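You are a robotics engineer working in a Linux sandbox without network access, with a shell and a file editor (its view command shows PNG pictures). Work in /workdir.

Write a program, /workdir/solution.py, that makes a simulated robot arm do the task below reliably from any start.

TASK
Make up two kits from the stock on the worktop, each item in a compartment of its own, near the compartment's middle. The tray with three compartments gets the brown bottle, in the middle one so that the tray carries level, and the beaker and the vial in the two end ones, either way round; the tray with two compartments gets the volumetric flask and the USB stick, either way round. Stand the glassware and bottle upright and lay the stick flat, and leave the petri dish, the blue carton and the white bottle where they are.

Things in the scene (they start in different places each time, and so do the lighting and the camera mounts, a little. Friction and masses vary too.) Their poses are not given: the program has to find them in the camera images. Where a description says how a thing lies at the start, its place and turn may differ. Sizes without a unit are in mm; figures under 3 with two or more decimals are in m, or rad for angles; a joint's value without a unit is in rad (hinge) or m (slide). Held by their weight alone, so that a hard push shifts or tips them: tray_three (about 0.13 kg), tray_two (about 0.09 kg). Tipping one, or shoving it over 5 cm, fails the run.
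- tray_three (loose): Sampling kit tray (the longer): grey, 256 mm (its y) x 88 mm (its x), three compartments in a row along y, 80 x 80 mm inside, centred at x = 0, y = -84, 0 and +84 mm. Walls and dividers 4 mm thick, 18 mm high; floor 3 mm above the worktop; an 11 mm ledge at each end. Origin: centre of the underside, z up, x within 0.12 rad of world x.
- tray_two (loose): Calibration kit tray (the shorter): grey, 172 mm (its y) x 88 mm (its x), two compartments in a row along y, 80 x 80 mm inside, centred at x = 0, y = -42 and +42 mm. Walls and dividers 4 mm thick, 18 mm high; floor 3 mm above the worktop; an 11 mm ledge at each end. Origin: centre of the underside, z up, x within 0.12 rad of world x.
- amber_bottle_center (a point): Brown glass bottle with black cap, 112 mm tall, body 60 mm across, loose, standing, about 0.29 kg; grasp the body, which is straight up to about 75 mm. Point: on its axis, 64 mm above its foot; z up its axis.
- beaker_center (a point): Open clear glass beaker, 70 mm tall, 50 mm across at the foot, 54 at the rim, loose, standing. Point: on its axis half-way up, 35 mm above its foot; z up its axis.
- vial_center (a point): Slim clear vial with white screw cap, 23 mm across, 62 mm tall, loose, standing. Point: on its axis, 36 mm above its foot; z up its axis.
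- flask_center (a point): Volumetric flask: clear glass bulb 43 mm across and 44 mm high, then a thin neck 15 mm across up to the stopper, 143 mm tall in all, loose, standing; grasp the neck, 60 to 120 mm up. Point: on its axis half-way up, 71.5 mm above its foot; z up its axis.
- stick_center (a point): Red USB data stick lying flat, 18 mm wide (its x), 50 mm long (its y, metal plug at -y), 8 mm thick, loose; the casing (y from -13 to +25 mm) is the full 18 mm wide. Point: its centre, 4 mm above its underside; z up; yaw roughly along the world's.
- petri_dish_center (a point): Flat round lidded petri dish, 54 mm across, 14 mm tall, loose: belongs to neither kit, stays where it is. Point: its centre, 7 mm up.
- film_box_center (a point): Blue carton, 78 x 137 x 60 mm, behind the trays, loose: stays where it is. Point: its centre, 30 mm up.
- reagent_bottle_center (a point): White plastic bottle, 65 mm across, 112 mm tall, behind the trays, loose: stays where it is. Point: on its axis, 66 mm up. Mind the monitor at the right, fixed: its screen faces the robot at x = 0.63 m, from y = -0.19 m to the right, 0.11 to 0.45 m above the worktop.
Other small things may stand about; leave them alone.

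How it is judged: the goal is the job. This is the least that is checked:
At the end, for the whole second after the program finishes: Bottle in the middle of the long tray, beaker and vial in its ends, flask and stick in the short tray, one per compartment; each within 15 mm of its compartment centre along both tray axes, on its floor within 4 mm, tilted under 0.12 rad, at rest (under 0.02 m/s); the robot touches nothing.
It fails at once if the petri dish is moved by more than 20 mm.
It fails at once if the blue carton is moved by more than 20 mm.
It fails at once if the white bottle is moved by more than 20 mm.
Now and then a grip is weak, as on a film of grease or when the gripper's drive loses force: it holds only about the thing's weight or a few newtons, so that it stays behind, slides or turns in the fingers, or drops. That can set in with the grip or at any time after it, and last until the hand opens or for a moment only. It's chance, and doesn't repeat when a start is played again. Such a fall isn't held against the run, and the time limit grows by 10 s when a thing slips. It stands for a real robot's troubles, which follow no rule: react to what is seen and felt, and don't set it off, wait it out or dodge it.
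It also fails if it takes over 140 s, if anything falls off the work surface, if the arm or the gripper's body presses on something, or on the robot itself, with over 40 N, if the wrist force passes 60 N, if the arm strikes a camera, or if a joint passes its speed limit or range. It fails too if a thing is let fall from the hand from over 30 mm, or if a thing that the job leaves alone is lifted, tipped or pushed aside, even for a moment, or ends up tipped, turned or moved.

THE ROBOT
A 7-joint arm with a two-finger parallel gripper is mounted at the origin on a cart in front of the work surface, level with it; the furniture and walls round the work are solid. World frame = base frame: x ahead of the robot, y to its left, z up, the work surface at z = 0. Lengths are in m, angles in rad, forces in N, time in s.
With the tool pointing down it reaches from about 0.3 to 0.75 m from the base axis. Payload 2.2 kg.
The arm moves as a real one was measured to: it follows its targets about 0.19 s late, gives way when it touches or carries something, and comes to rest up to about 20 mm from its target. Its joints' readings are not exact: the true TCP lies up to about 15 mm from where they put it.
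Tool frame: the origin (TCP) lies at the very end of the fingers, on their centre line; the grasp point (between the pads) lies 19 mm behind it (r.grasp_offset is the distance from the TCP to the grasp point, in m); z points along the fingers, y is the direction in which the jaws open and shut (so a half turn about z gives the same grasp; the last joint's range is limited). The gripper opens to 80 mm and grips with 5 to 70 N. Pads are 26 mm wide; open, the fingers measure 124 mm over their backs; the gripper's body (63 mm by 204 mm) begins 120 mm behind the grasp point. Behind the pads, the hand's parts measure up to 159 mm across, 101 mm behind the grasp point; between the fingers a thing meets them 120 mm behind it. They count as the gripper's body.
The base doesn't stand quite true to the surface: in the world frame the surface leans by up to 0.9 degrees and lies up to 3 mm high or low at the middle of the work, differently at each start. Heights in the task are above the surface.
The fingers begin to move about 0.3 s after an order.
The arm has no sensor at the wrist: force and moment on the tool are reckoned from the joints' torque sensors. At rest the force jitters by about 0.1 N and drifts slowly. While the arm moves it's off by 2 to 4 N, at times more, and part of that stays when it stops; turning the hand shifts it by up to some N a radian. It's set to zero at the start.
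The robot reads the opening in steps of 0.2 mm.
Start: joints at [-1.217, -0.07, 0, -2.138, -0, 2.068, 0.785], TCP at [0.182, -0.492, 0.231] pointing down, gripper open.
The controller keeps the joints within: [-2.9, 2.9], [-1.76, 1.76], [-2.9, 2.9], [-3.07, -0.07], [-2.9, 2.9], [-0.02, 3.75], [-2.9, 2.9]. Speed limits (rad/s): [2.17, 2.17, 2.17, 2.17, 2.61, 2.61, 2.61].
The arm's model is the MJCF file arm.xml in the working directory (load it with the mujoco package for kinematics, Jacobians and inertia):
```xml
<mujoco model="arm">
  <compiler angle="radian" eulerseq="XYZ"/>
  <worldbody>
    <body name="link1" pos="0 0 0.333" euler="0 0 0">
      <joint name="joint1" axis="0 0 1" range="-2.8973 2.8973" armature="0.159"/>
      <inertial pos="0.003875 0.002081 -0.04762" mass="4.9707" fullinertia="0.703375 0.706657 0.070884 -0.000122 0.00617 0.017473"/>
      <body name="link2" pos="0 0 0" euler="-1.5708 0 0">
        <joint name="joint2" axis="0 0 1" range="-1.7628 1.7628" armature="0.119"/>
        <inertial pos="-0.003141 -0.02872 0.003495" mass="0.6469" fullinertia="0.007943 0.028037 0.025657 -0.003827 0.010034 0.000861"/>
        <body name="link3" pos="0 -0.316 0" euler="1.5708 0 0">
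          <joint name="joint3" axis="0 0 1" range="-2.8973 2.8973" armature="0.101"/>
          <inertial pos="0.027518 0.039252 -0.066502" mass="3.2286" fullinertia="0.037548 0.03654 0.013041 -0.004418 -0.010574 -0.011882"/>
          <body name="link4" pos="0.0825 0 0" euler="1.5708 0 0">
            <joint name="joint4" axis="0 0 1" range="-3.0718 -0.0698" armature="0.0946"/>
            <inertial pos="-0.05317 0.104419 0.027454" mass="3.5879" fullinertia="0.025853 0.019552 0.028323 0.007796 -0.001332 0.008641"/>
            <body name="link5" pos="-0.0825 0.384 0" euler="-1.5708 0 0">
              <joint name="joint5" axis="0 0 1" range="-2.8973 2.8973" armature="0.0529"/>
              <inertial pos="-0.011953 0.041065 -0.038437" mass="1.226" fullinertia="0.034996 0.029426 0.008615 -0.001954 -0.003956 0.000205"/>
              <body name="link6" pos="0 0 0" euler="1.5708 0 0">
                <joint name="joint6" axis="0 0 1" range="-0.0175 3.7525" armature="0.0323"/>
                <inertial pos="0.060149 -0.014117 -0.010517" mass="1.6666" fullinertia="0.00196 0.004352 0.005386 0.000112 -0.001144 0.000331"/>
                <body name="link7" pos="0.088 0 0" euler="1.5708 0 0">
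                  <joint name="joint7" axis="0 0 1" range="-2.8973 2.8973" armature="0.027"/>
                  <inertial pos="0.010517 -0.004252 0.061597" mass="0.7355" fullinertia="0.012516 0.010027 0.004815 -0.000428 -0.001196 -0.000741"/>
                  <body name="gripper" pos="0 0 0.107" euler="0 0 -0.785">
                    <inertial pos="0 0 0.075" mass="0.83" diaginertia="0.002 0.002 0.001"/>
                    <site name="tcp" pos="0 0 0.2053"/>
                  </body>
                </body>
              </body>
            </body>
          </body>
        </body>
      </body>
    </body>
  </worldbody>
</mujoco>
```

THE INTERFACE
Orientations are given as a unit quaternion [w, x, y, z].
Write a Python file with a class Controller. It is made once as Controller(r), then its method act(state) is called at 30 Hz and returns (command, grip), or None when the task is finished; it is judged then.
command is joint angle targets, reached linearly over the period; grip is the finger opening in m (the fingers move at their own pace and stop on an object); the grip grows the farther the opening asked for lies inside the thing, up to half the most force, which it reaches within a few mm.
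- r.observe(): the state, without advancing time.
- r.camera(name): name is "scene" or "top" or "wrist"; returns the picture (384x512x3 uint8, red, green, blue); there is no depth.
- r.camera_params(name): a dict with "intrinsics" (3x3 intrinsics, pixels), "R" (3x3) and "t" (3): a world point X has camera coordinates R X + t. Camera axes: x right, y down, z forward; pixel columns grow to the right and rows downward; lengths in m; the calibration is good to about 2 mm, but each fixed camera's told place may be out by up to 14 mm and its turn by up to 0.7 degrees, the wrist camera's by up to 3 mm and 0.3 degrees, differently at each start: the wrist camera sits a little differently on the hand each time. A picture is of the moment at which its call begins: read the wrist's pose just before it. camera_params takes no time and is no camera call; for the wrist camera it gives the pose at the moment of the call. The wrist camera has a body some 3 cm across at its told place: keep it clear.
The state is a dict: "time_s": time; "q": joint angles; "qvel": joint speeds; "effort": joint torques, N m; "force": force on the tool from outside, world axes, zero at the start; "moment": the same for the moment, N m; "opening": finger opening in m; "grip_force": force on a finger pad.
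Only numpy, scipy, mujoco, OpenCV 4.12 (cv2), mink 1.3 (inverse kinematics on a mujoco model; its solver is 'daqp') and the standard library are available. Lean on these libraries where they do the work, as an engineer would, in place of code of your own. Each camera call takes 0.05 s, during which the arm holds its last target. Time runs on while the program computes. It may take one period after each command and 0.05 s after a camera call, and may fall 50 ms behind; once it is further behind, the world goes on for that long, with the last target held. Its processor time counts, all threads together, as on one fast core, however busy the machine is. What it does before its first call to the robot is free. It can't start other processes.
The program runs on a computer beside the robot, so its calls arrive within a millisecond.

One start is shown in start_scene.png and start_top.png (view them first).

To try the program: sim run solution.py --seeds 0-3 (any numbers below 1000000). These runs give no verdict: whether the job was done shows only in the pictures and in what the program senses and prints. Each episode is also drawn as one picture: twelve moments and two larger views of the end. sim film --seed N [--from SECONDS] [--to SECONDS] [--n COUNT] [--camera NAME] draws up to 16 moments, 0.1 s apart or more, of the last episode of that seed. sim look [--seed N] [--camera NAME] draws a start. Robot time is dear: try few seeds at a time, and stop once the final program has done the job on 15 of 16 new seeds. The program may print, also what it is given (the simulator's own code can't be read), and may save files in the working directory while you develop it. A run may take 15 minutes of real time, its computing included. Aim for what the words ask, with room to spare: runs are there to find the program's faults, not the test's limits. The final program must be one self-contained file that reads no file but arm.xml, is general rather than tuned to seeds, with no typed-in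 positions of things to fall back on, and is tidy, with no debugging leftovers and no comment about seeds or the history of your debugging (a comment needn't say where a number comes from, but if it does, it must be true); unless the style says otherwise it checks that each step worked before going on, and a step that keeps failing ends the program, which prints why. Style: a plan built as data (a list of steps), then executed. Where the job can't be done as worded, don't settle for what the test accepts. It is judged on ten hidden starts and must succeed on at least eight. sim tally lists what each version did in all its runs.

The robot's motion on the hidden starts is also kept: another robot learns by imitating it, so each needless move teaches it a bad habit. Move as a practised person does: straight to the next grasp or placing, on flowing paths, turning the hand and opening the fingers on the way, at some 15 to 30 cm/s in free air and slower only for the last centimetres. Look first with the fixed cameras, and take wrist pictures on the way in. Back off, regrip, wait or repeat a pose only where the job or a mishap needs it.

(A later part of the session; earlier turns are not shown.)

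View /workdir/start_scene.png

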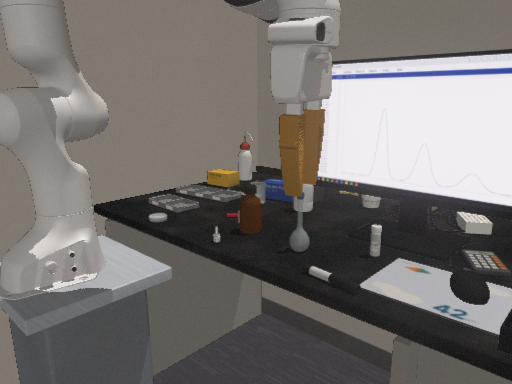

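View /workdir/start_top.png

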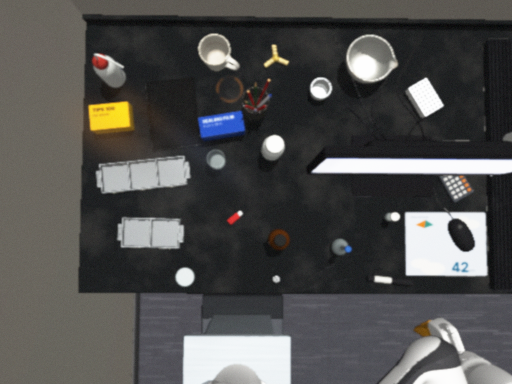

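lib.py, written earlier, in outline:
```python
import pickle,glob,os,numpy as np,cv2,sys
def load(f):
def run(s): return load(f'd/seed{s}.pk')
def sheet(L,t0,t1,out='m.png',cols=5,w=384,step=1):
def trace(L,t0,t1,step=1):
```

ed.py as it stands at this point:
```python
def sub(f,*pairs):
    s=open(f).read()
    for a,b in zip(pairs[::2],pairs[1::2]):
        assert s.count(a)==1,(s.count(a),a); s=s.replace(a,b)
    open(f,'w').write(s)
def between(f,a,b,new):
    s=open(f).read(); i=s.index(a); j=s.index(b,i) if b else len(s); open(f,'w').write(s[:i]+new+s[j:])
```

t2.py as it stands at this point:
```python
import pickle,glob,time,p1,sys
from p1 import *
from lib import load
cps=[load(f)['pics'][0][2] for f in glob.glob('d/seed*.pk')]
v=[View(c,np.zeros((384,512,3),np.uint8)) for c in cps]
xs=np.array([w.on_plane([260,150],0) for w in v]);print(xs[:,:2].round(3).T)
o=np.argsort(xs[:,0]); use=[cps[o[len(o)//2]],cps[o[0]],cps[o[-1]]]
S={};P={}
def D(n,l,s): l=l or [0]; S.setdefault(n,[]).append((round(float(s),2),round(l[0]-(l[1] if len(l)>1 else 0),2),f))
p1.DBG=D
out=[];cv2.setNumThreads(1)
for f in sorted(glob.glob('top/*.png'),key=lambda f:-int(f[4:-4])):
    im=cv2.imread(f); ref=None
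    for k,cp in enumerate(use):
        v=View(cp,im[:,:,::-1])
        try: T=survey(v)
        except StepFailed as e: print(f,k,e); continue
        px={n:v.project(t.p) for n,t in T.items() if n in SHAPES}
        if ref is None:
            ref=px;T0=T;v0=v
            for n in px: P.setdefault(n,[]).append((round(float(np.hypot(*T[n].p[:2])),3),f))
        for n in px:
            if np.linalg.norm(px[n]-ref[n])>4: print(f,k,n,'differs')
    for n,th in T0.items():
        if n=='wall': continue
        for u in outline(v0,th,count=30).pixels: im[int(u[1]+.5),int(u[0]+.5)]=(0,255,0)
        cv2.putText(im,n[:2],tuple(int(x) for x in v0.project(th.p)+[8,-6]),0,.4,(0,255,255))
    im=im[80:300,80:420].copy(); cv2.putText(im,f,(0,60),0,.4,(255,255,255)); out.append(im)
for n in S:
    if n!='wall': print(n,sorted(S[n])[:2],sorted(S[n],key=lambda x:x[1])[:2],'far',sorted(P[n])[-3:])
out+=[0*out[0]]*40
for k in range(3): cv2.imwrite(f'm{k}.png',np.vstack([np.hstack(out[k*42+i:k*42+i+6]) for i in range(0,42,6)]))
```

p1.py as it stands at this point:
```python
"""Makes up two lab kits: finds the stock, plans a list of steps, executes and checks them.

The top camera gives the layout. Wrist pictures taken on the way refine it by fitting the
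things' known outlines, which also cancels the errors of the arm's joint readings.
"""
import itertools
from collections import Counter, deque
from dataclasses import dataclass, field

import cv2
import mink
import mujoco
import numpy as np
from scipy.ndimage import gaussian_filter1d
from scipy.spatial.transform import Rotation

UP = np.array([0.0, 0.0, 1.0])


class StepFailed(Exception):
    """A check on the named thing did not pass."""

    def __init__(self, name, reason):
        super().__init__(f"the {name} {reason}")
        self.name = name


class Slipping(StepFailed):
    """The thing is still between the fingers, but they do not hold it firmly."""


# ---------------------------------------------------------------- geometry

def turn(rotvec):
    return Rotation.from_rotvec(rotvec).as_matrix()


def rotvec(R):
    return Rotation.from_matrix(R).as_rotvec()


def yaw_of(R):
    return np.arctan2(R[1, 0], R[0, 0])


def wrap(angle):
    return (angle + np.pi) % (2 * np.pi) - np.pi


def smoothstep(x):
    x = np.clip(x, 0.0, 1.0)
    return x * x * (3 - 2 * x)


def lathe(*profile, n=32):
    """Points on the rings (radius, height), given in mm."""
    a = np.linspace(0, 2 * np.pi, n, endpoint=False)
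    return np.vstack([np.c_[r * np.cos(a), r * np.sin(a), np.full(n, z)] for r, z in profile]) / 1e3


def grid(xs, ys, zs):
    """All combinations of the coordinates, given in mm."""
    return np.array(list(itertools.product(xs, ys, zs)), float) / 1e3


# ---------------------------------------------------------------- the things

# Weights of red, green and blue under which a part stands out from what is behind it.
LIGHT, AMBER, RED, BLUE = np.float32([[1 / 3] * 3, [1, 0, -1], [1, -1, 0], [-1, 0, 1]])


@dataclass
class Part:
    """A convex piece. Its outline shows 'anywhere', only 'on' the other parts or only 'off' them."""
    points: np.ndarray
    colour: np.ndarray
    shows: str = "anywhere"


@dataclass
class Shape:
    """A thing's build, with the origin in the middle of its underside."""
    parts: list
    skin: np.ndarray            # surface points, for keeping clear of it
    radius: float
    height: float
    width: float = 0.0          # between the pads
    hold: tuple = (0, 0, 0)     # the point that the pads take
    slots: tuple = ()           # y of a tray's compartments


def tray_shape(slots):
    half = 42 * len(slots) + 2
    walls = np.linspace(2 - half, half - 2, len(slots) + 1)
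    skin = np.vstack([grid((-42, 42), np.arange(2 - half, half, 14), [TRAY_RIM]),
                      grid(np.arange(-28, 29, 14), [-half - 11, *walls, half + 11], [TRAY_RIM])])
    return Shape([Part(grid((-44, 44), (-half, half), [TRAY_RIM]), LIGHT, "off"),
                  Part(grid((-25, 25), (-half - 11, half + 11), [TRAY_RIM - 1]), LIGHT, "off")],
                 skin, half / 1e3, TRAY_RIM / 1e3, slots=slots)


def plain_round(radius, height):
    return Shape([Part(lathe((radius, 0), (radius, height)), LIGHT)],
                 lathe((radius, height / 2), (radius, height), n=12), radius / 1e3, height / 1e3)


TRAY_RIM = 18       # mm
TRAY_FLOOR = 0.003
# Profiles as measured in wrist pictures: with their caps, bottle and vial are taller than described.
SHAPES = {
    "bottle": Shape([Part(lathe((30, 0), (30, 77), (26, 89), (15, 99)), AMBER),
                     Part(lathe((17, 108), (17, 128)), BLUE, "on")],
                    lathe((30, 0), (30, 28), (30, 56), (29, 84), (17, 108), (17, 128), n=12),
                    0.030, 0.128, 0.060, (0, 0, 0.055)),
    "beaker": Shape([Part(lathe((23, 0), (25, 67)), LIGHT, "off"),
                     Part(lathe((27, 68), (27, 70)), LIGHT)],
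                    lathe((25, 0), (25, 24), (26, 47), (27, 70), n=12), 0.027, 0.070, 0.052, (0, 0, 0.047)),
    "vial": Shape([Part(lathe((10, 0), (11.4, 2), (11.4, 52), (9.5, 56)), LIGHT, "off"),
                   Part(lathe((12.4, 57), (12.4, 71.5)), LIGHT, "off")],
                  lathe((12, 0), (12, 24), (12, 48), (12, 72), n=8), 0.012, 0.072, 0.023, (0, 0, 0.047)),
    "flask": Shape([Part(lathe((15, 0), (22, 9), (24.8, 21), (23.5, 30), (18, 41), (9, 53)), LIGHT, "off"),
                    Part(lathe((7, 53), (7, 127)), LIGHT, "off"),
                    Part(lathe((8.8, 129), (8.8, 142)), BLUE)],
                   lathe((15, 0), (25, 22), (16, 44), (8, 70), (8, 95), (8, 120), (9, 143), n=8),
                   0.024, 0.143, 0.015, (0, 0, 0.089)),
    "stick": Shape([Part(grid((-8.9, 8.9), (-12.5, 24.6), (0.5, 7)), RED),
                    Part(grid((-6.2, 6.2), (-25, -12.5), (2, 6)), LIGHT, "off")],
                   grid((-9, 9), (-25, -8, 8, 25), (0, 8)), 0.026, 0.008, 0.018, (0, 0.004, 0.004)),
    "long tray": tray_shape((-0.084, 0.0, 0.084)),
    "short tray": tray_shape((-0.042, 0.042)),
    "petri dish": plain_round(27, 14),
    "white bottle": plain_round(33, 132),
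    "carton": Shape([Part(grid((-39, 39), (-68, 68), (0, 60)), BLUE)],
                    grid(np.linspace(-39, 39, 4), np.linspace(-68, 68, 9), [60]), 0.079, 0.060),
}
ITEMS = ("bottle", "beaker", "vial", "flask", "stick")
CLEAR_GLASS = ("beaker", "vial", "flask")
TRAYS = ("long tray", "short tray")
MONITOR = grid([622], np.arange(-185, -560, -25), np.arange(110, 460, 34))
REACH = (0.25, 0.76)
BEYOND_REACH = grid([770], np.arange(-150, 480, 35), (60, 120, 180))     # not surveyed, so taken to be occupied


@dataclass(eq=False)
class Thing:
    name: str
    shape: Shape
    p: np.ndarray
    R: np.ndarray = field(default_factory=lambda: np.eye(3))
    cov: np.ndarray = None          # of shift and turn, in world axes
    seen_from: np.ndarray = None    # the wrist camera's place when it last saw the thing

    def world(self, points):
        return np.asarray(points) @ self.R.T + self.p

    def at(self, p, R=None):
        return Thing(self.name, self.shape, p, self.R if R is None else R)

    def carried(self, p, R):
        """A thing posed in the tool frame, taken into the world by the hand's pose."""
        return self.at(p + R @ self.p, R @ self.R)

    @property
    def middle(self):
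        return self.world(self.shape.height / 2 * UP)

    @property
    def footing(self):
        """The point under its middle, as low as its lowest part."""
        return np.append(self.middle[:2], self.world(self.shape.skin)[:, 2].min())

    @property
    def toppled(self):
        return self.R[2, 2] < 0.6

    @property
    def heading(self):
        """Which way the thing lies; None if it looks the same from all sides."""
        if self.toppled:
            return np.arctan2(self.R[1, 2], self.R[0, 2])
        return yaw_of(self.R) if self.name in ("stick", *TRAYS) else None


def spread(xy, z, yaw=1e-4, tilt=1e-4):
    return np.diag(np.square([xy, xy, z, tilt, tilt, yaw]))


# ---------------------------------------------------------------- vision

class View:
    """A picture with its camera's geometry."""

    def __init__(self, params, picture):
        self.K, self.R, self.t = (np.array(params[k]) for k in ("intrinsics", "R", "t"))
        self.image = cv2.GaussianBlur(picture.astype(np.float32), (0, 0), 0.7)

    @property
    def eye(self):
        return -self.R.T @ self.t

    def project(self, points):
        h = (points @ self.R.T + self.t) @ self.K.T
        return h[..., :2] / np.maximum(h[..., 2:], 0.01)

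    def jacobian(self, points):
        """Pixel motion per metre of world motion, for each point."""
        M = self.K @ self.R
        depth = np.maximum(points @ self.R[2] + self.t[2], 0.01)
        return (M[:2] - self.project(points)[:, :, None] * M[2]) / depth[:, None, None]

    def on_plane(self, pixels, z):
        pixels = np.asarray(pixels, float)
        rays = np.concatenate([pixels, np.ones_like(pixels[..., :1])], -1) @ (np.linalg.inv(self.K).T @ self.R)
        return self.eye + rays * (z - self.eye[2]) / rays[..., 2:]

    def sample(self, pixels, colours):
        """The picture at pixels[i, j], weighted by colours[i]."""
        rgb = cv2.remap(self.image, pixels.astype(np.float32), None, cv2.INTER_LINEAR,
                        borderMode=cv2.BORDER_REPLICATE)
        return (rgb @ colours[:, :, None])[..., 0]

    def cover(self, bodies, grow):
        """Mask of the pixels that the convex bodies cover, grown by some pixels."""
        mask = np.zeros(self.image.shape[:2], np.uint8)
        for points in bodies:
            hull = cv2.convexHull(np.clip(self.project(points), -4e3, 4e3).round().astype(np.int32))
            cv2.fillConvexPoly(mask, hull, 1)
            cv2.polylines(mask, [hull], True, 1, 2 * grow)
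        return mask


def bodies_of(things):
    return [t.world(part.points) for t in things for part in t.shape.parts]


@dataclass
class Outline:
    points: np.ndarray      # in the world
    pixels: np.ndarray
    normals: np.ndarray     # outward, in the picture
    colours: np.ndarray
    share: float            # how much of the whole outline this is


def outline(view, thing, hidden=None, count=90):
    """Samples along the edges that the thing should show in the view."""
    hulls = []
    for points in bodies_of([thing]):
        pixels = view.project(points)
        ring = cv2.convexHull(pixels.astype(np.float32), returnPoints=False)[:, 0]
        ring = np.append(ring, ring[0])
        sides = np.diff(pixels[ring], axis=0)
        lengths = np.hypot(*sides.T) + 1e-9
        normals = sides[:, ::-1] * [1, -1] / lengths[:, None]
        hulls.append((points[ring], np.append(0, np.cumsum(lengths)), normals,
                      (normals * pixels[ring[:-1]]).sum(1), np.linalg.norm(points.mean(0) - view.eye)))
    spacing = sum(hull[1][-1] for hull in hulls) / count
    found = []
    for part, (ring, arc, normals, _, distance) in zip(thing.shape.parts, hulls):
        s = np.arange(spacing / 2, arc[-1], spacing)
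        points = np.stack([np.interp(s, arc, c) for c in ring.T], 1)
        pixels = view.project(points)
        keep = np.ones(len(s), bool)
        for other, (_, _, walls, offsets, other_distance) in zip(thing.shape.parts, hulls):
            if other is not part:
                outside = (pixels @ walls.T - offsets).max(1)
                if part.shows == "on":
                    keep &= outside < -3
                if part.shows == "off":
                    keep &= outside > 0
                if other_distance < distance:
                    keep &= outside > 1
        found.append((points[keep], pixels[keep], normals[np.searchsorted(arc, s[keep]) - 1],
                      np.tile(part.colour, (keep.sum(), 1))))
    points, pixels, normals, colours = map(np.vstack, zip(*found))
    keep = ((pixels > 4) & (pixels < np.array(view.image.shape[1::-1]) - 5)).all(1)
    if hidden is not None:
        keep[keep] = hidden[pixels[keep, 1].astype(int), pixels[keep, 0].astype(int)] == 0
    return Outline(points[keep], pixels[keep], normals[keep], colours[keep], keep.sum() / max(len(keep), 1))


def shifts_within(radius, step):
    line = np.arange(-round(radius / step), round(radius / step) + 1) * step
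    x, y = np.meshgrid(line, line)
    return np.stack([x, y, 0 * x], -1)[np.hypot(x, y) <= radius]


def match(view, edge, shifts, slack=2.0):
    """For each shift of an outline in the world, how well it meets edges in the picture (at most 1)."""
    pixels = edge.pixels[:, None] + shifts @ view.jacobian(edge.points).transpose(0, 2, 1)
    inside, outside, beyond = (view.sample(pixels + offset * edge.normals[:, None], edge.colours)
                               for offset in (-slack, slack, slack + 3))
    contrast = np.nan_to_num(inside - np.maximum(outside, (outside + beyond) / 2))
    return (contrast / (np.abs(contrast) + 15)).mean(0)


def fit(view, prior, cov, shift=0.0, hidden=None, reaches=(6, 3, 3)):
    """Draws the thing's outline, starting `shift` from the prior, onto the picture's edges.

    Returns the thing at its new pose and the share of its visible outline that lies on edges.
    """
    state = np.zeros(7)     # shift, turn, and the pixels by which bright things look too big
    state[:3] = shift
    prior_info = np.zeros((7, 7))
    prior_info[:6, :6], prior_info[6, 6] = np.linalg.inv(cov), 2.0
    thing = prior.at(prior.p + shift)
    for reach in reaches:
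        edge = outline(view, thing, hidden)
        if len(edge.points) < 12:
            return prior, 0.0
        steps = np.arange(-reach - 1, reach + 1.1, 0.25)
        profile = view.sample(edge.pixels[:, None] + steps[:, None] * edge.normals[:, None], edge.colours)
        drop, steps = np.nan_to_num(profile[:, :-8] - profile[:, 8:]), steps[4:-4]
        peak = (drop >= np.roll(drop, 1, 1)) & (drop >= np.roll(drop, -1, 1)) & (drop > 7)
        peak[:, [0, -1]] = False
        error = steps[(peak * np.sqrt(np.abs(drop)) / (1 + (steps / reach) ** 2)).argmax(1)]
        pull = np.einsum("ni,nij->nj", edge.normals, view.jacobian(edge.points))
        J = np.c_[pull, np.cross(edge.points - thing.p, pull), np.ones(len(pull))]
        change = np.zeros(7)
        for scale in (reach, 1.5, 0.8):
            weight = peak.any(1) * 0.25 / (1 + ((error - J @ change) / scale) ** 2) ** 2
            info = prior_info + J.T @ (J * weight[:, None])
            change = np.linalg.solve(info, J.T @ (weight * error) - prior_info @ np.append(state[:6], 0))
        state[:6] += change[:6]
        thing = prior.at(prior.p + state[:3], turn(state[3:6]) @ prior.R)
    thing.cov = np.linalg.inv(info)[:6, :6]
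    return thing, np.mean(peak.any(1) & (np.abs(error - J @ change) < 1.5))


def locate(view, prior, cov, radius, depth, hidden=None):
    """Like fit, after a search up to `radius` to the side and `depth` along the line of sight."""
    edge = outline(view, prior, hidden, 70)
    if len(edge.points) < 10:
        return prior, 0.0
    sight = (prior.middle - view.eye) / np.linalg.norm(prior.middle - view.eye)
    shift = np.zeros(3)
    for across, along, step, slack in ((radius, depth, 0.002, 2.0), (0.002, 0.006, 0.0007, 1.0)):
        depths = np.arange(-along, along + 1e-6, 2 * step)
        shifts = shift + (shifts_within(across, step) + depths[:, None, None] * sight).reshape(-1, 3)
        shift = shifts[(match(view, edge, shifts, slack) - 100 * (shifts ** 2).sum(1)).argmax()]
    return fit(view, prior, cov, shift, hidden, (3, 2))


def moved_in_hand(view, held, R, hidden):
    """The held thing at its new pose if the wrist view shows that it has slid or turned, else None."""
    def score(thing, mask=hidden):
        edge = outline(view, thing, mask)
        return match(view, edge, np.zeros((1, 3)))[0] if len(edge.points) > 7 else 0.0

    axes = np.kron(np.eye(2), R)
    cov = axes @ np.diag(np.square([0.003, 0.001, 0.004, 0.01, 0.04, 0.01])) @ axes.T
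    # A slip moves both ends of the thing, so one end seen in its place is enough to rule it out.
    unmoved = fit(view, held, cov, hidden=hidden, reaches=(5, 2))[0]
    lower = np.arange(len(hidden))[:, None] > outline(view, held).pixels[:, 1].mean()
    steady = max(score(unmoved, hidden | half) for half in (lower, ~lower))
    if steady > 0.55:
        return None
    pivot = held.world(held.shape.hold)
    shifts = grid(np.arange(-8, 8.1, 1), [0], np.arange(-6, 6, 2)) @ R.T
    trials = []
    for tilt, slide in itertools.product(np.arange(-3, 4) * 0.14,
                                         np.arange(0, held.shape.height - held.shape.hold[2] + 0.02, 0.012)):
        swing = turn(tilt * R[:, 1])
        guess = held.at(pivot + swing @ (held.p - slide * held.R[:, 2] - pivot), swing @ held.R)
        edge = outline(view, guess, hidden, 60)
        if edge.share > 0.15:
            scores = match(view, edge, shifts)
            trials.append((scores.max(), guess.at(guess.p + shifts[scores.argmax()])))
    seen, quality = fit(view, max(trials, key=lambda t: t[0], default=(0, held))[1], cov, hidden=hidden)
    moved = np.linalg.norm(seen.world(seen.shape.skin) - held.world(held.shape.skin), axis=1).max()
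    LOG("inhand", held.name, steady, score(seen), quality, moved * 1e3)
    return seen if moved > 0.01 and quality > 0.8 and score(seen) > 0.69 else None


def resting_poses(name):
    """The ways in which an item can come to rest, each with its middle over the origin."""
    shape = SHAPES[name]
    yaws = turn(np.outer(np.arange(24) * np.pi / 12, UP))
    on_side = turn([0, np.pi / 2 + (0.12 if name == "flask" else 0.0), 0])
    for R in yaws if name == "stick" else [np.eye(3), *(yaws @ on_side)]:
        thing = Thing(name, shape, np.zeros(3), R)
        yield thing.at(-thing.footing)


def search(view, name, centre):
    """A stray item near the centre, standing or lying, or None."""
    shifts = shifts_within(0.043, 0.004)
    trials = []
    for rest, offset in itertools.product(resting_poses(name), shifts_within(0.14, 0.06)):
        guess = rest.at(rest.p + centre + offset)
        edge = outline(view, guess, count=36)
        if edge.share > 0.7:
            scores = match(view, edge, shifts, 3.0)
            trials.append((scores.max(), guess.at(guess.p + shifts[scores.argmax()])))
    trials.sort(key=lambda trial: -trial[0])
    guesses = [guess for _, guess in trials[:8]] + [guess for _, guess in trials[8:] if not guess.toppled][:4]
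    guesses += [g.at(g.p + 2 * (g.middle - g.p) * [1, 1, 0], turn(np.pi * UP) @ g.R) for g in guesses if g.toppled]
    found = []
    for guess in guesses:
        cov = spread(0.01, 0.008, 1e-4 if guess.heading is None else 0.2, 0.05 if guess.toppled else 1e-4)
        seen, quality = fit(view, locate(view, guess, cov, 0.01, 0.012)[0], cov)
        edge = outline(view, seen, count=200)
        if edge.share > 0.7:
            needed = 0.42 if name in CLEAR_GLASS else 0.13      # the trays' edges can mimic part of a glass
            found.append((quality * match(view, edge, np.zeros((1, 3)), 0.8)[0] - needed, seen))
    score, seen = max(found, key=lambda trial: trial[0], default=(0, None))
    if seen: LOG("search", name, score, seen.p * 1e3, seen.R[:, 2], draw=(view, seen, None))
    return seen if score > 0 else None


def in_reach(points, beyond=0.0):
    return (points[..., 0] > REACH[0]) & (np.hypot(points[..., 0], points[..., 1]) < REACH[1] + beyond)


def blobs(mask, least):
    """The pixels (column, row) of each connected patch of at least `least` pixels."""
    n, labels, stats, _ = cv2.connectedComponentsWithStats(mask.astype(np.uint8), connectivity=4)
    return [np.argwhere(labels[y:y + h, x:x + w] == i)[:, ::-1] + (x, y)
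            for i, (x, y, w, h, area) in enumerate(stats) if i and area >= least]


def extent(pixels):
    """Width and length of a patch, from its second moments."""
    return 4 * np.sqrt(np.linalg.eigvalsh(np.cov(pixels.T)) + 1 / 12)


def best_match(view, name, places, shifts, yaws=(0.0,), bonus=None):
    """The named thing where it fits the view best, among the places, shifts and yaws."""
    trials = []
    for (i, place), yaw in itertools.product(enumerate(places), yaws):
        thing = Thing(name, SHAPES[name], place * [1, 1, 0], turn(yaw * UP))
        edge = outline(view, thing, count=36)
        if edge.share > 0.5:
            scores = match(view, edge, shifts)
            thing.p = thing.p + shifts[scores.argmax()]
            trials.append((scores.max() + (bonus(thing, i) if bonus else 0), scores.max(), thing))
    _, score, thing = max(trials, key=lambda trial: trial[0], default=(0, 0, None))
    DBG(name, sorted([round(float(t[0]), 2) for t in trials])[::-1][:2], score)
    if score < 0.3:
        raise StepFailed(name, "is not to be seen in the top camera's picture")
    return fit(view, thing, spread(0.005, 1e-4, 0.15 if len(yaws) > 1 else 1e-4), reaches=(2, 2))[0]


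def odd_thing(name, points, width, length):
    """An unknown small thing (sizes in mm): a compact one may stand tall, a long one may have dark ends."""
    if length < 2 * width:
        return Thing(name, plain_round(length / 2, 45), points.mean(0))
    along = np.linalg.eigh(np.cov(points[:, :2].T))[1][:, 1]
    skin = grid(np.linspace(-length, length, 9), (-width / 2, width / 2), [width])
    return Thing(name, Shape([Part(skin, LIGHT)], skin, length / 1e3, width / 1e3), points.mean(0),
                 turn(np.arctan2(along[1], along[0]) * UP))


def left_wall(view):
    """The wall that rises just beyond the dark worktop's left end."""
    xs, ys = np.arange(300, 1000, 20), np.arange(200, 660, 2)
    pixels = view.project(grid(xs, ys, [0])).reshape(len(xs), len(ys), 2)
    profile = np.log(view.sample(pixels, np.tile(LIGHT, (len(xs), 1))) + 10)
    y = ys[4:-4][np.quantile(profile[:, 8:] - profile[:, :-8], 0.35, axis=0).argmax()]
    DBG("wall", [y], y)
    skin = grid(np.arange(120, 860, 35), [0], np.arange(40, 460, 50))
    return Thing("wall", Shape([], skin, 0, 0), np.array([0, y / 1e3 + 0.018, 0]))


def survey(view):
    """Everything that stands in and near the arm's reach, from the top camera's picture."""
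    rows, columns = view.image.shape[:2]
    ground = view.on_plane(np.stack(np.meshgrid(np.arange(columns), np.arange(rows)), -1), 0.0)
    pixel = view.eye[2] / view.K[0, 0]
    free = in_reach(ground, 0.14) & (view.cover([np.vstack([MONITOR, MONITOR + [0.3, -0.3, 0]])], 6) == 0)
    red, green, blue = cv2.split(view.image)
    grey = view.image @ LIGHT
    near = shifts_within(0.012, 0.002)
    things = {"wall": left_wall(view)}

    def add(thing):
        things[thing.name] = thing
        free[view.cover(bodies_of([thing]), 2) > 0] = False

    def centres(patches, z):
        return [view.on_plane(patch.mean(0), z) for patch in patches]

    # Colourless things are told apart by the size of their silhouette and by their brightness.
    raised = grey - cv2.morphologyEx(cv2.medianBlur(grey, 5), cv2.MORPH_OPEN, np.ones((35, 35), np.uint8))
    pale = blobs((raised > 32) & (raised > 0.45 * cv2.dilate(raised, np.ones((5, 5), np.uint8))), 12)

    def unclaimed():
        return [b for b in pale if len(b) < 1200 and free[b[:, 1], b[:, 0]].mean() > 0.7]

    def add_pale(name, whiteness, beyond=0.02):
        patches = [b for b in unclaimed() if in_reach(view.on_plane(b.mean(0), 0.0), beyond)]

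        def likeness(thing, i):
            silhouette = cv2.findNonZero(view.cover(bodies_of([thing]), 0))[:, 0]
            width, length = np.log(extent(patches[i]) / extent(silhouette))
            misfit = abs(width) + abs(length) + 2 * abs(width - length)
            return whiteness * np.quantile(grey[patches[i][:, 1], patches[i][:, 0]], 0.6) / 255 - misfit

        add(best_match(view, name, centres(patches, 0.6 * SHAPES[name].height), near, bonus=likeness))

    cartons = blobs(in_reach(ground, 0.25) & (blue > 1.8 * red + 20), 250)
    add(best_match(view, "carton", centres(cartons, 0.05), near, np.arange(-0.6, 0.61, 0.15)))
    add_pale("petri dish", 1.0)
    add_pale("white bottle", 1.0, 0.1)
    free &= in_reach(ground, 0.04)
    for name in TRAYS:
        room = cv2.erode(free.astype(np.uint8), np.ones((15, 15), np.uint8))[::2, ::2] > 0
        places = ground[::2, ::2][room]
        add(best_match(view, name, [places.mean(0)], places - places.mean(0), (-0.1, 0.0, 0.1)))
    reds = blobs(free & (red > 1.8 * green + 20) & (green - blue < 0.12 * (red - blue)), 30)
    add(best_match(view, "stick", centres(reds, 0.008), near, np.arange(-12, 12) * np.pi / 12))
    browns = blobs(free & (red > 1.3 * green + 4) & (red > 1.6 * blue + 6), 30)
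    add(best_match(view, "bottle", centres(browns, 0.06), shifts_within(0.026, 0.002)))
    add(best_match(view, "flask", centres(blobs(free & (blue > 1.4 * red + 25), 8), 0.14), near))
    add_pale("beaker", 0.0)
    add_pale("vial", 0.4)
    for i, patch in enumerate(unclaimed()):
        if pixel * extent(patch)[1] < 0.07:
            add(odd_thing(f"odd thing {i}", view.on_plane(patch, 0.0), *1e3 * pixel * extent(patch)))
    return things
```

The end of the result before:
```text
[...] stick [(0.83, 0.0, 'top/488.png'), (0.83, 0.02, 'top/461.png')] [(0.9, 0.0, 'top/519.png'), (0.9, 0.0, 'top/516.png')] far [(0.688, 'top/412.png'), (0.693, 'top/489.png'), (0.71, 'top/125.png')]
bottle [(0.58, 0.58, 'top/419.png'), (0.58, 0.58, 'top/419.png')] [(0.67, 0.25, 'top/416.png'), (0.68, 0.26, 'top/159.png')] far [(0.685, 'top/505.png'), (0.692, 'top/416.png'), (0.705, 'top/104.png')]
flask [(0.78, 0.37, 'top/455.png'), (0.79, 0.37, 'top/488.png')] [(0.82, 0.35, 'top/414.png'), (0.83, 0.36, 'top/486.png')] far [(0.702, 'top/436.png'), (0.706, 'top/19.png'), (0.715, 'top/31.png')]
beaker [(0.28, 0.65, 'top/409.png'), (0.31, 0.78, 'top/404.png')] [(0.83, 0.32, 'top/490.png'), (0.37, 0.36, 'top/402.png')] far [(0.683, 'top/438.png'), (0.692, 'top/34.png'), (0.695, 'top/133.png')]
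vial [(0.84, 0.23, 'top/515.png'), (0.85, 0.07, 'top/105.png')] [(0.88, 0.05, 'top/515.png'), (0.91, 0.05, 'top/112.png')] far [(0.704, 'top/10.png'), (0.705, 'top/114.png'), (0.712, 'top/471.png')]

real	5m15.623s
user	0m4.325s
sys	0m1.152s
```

```bash
cd /workdir && cat > t3.py <<'E'
import pickle,glob,time,p1,sys
from p1 import *
from lib import load
cps=[load(f)['pics'][0][2] for f in glob.glob('d/seed*.pk')]
v=[View(c,np.zeros((384,512,3),np.uint8)) for c in cps]
xs=np.array([w.on_plane([260,150],0) for w in v])
o=np.argsort(xs[:,0]); use=[cps[o[len(o)//2]],cps[o[0]],cps[o[-1]]]
print([ (round(w.eye[2],3),round(w.K[0,0],1)) for w in v])
p1.DBG=lambda *a:0
out=[]
for a in sys.argv[1:]:
    s,k=a.split(':'); f=f'top/{s}.png'; im=cv2.imread(f); v0=View(use[int(k)],im[:,:,::-1]); T0=survey(v0)
    for n,th in T0.items():
        if n=='wall': continue
        for u in outline(v0,th,count=30).pixels: im[int(u[1]+.5),int(u[0]+.5)]=(0,255,0)
        cv2.putText(im,n[:2],tuple(int(x) for x in v0.project(th.p)+[8,-6]),0,.4,(0,255,255))
    m=v0.cover([np.vstack([MONITOR, MONITOR + [0.3, -0.3, 0]])], 6); im[m>0,2]=90
    im=im[60:300,80:420].copy(); cv2.putText(im,a,(0,60),0,.4,(255,255,255)); out.append(cv2.resize(im,None,fx=1.7,fy=1.7))
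out+=[0*out[0]]*(-len(out)%3)
cv2.imwrite('m.png',np.vstack([np.hstack(out[i:i+3]) for i in range(0,len(out),3)]))
E
python t3.py 515:1 503:2 487:2 460:0 460:1 441:2 402:2 105:0 105:1 429:2 24:2 483:1
```

View /workdir/m.png

```text
[(np.float64(1.391), np.float64(464.9)), (np.float64(1.413), np.float64(464.9)), (np.float64(1.407), np.float64(464.9)), (np.float64(1.396), np.float64(464.9)), (np.float64(1.414), np.float64(464.9)), (np.float64(1.374), np.float64(464.9)), (np.float64(1.402), np.float64(464.9)), (np.float64(1.403), np.float64(464.9)), (np.float64(1.411), np.float64(464.9)), (np.float64(1.414), np.float64(464.9)), (np.float64(1.397), np.float64(464.9)), (np.float64(1.399), np.float64(464.9)), (np.float64(1.378), np.float64(464.9)), (np.float64(1.405), np.float64(464.9))]
```

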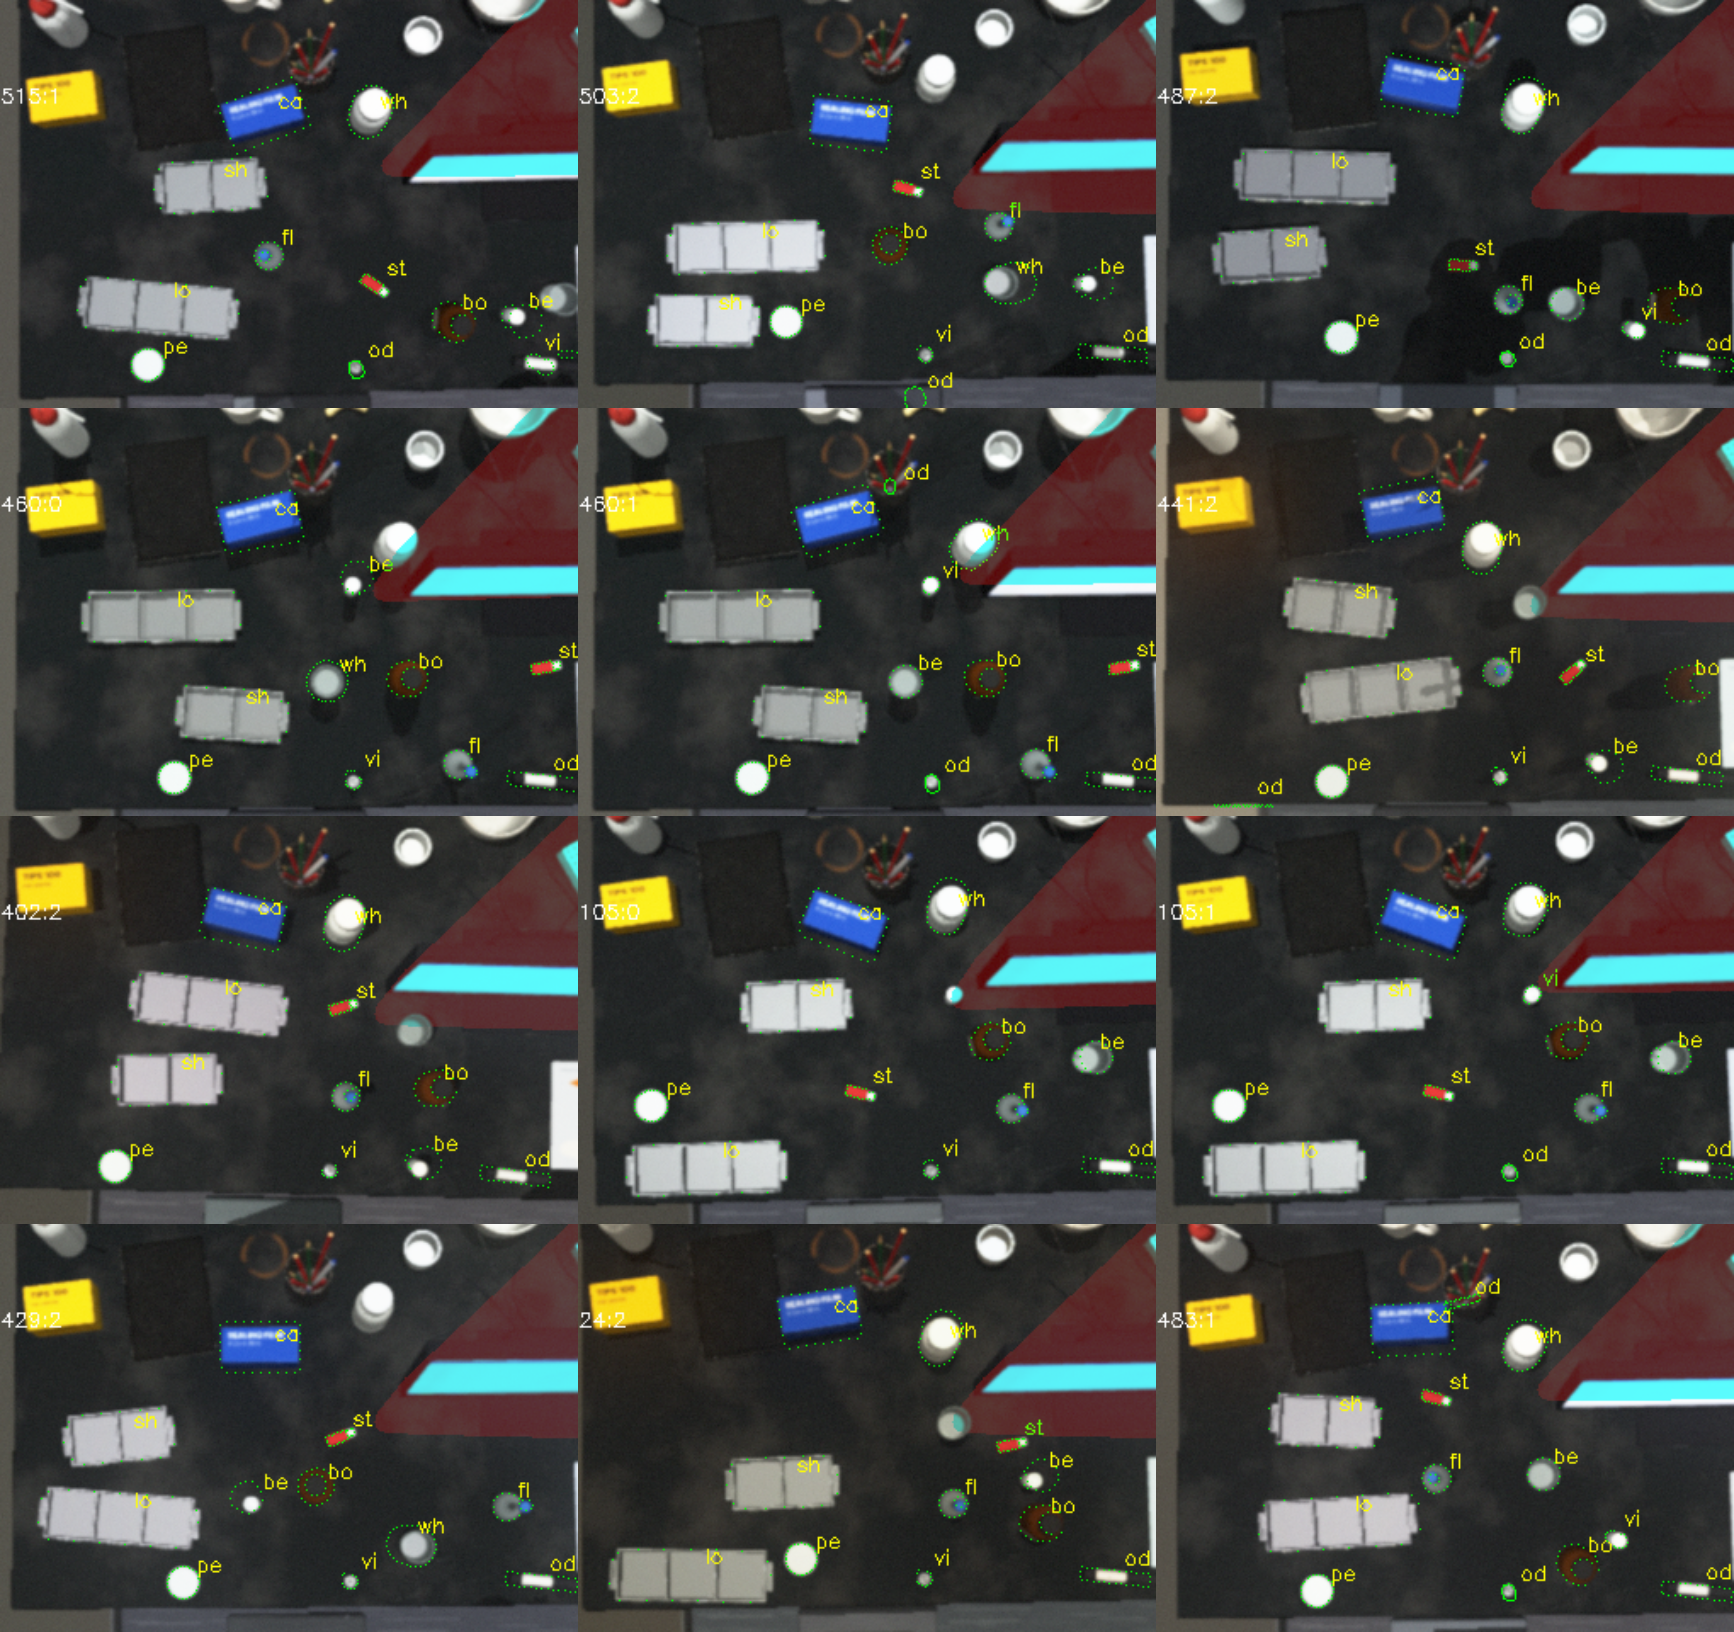

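```bash
cd /workdir && cat > t4.py <<'E'
from p1 import *
import sys
out=[]
for s in sys.argv[1:]:
    im=cv2.imread(f'top/{s}.png'); grey=cv2.GaussianBlur(im.astype(np.float32),(0,0),.7)@LIGHT
    raised = grey - cv2.morphologyEx(cv2.medianBlur(grey, 5), cv2.MORPH_OPEN, np.ones((35, 35), np.uint8))
    m=(raised > 32) & (raised > 0.45 * cv2.dilate(raised, np.ones((5, 5), np.uint8)))
    out.append(cv2.resize(np.vstack([im[100:300,280:500],np.dstack([m*255]*3).astype(np.uint8)[100:300,280:500]]),None,fx=2.5,fy=2.5,interpolation=0))
cv2.imwrite('m.png',np.hstack(out))
E
python t4.py 515 487 460
```

View /workdir/m.png

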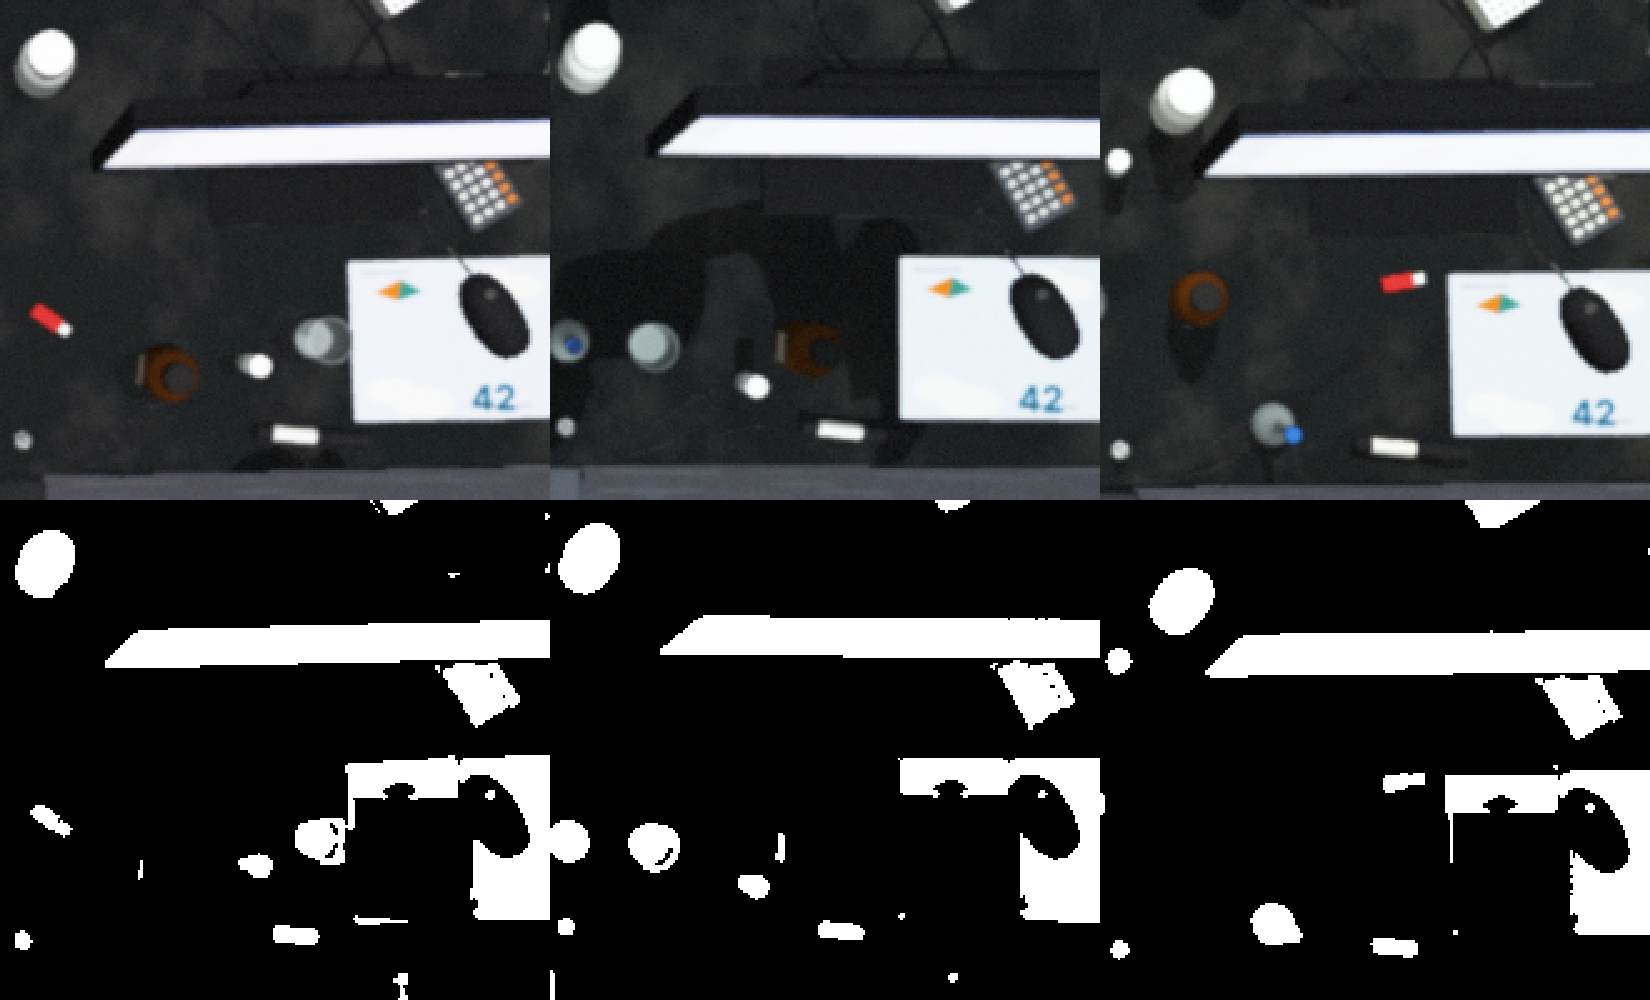

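```bash
cd /workdir && cat > e12.py <<'E'
from ed import *
sub('p1.py','''    free = in_reach(ground, 0.14) & (view.cover([np.vstack([MONITOR, MONITOR + [0.3, -0.3, 0]])], 6) == 0)
''','''    free = in_reach(ground, 0.25)
''','''    pale = blobs((raised > 32) & (raised > 0.45 * cv2.dilate(raised, np.ones((5, 5), np.uint8))), 12)
''','''    kernel = np.ones((5, 5), np.uint8)
    mask = np.uint8((raised > 32) & (raised > 0.45 * cv2.dilate(raised, kernel)))
    for x, y in map(np.transpose, blobs(mask, 600)):        # cuts small things loose from big ones that they touch
        mask[y, x] = cv2.morphologyEx(mask, cv2.MORPH_OPEN, kernel)[y, x]
    pale = blobs(mask, 12)
''','blobs(in_reach(ground, 0.25) & (blue','blobs(free & (blue','add_pale("white bottle", 1.0, 0.1)','add_pale("white bottle", 1.0, 0.2)',
'''        room = cv2.erode(free.astype(np.uint8), np.ones((15, 15), np.uint8))[::2, ::2] > 0
''','''        room = cv2.erode(free & (1 - view.cover([MONITOR], 6)), np.ones((15, 15), np.uint8))[::2, ::2] > 0
''')
E
python e12.py; sed -i 's/round(float(s),2),round(l\[0\]-/round(float(s),2) if n not in "beaker vial white bottle petri dish" else l[0],round(l[0]-/' t2.py; python t2.py
```

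```text
[[ 0.69  0.68  0.71  0.68  0.69  0.7   0.69  0.69  0.66  0.69  0.7   0.7   0.66  0.68]
 [-0.05 -0.06 -0.05 -0.04 -0.09 -0.06 -0.06 -0.08 -0.04 -0.05 -0.07 -0.08 -0.05 -0.06]]
top/487.png 2 beaker differs
top/483.png 1 carton differs
top/449.png 1 carton differs
top/420.png 2 carton differs
top/158.png 2 carton differs
top/11.png 1 carton differs
carton [(0.49, 0.01, 'top/489.png'), (0.49, 0.03, 'top/37.png')] [(0.64, 0.0, 'top/514.png'), (0.61, 0.0, 'top/514.png')] far [(0.889, 'top/160.png'), (0.897, 'top/489.png'), (0.915, 'top/37.png')]
petri dish [(1.51, 0.57, 'top/163.png'), (1.54, 0.15, 'top/404.png')] [(1.65, 0.09, 'top/116.png'), (1.69, 0.13, 'top/39.png')] far [(0.635, 'top/456.png'), (0.635, 'top/485.png'), (0.637, 'top/100.png')]
white bottle [(0.65, 0.03, 'top/125.png'), (0.83, 0.13, 'top/125.png')] [(0.65, 0.03, 'top/125.png'), (0.95, 0.11, 'top/125.png')] far [(0.82, 'top/503.png'), (0.827, 'top/409.png'), (0.828, 'top/112.png')]
long tray [(0.71, 0.19, 'top/27.png'), (0.72, 0.03, 'top/140.png')] [(0.78, 0.0, 'top/516.png'), (0.8, 0.0, 'top/502.png')] far [(0.707, 'top/424.png'), (0.713, 'top/509.png'), (0.715, 'top/489.png')]
short tray [(0.7, 0.01, 'top/455.png'), (0.72, 0.03, 'top/455.png')] [(0.83, 0.0, 'top/516.png'), (0.82, 0.0, 'top/516.png')] far [(0.707, 'top/125.png'), (0.707, 'top/459.png'), (0.707, 'top/468.png')]
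stick [(0.83, 0.0, 'top/488.png'), (0.83, 0.02, 'top/461.png')] [(0.9, 0.0, 'top/519.png'), (0.9, 0.0, 'top/516.png')] far [(0.688, 'top/412.png'), (0.693, 'top/489.png'), (0.71, 'top/125.png')]
bottle [(0.58, 0.58, 'top/419.png'), (0.58, 0.58, 'top/419.png')] [(0.68, 0.26, 'top/416.png'), (0.68, 0.26, 'top/159.png')] far [(0.685, 'top/505.png'), (0.693, 'top/416.png'), (0.705, 'top/104.png')]
flask [(0.78, 0.37, 'top/455.png'), (0.79, 0.37, 'top/488.png')] [(0.82, 0.35, 'top/414.png'), (0.83, 0.36, 'top/486.png')] far [(0.702, 'top/436.png'), (0.706, 'top/19.png'), (0.715, 'top/31.png')]
beaker [(-0.68, 0.63, 'top/515.png'), (-0.65, 0.68, 'top/515.png')] [(0.51, 0.32, 'top/490.png'), (-0.68, 0.63, 'top/515.png')] far [(0.683, 'top/438.png'), (0.692, 'top/34.png'), (0.695, 'top/133.png')]
vial [(0.36, 0.19, 'top/148.png'), (0.37, 0.79, 'top/508.png')] [(0.41, 0.11, 'top/471.png'), (0.53, 0.13, 'top/466.png')] far [(0.704, 'top/10.png'), (0.705, 'top/114.png'), (0.712, 'top/471.png')]
```

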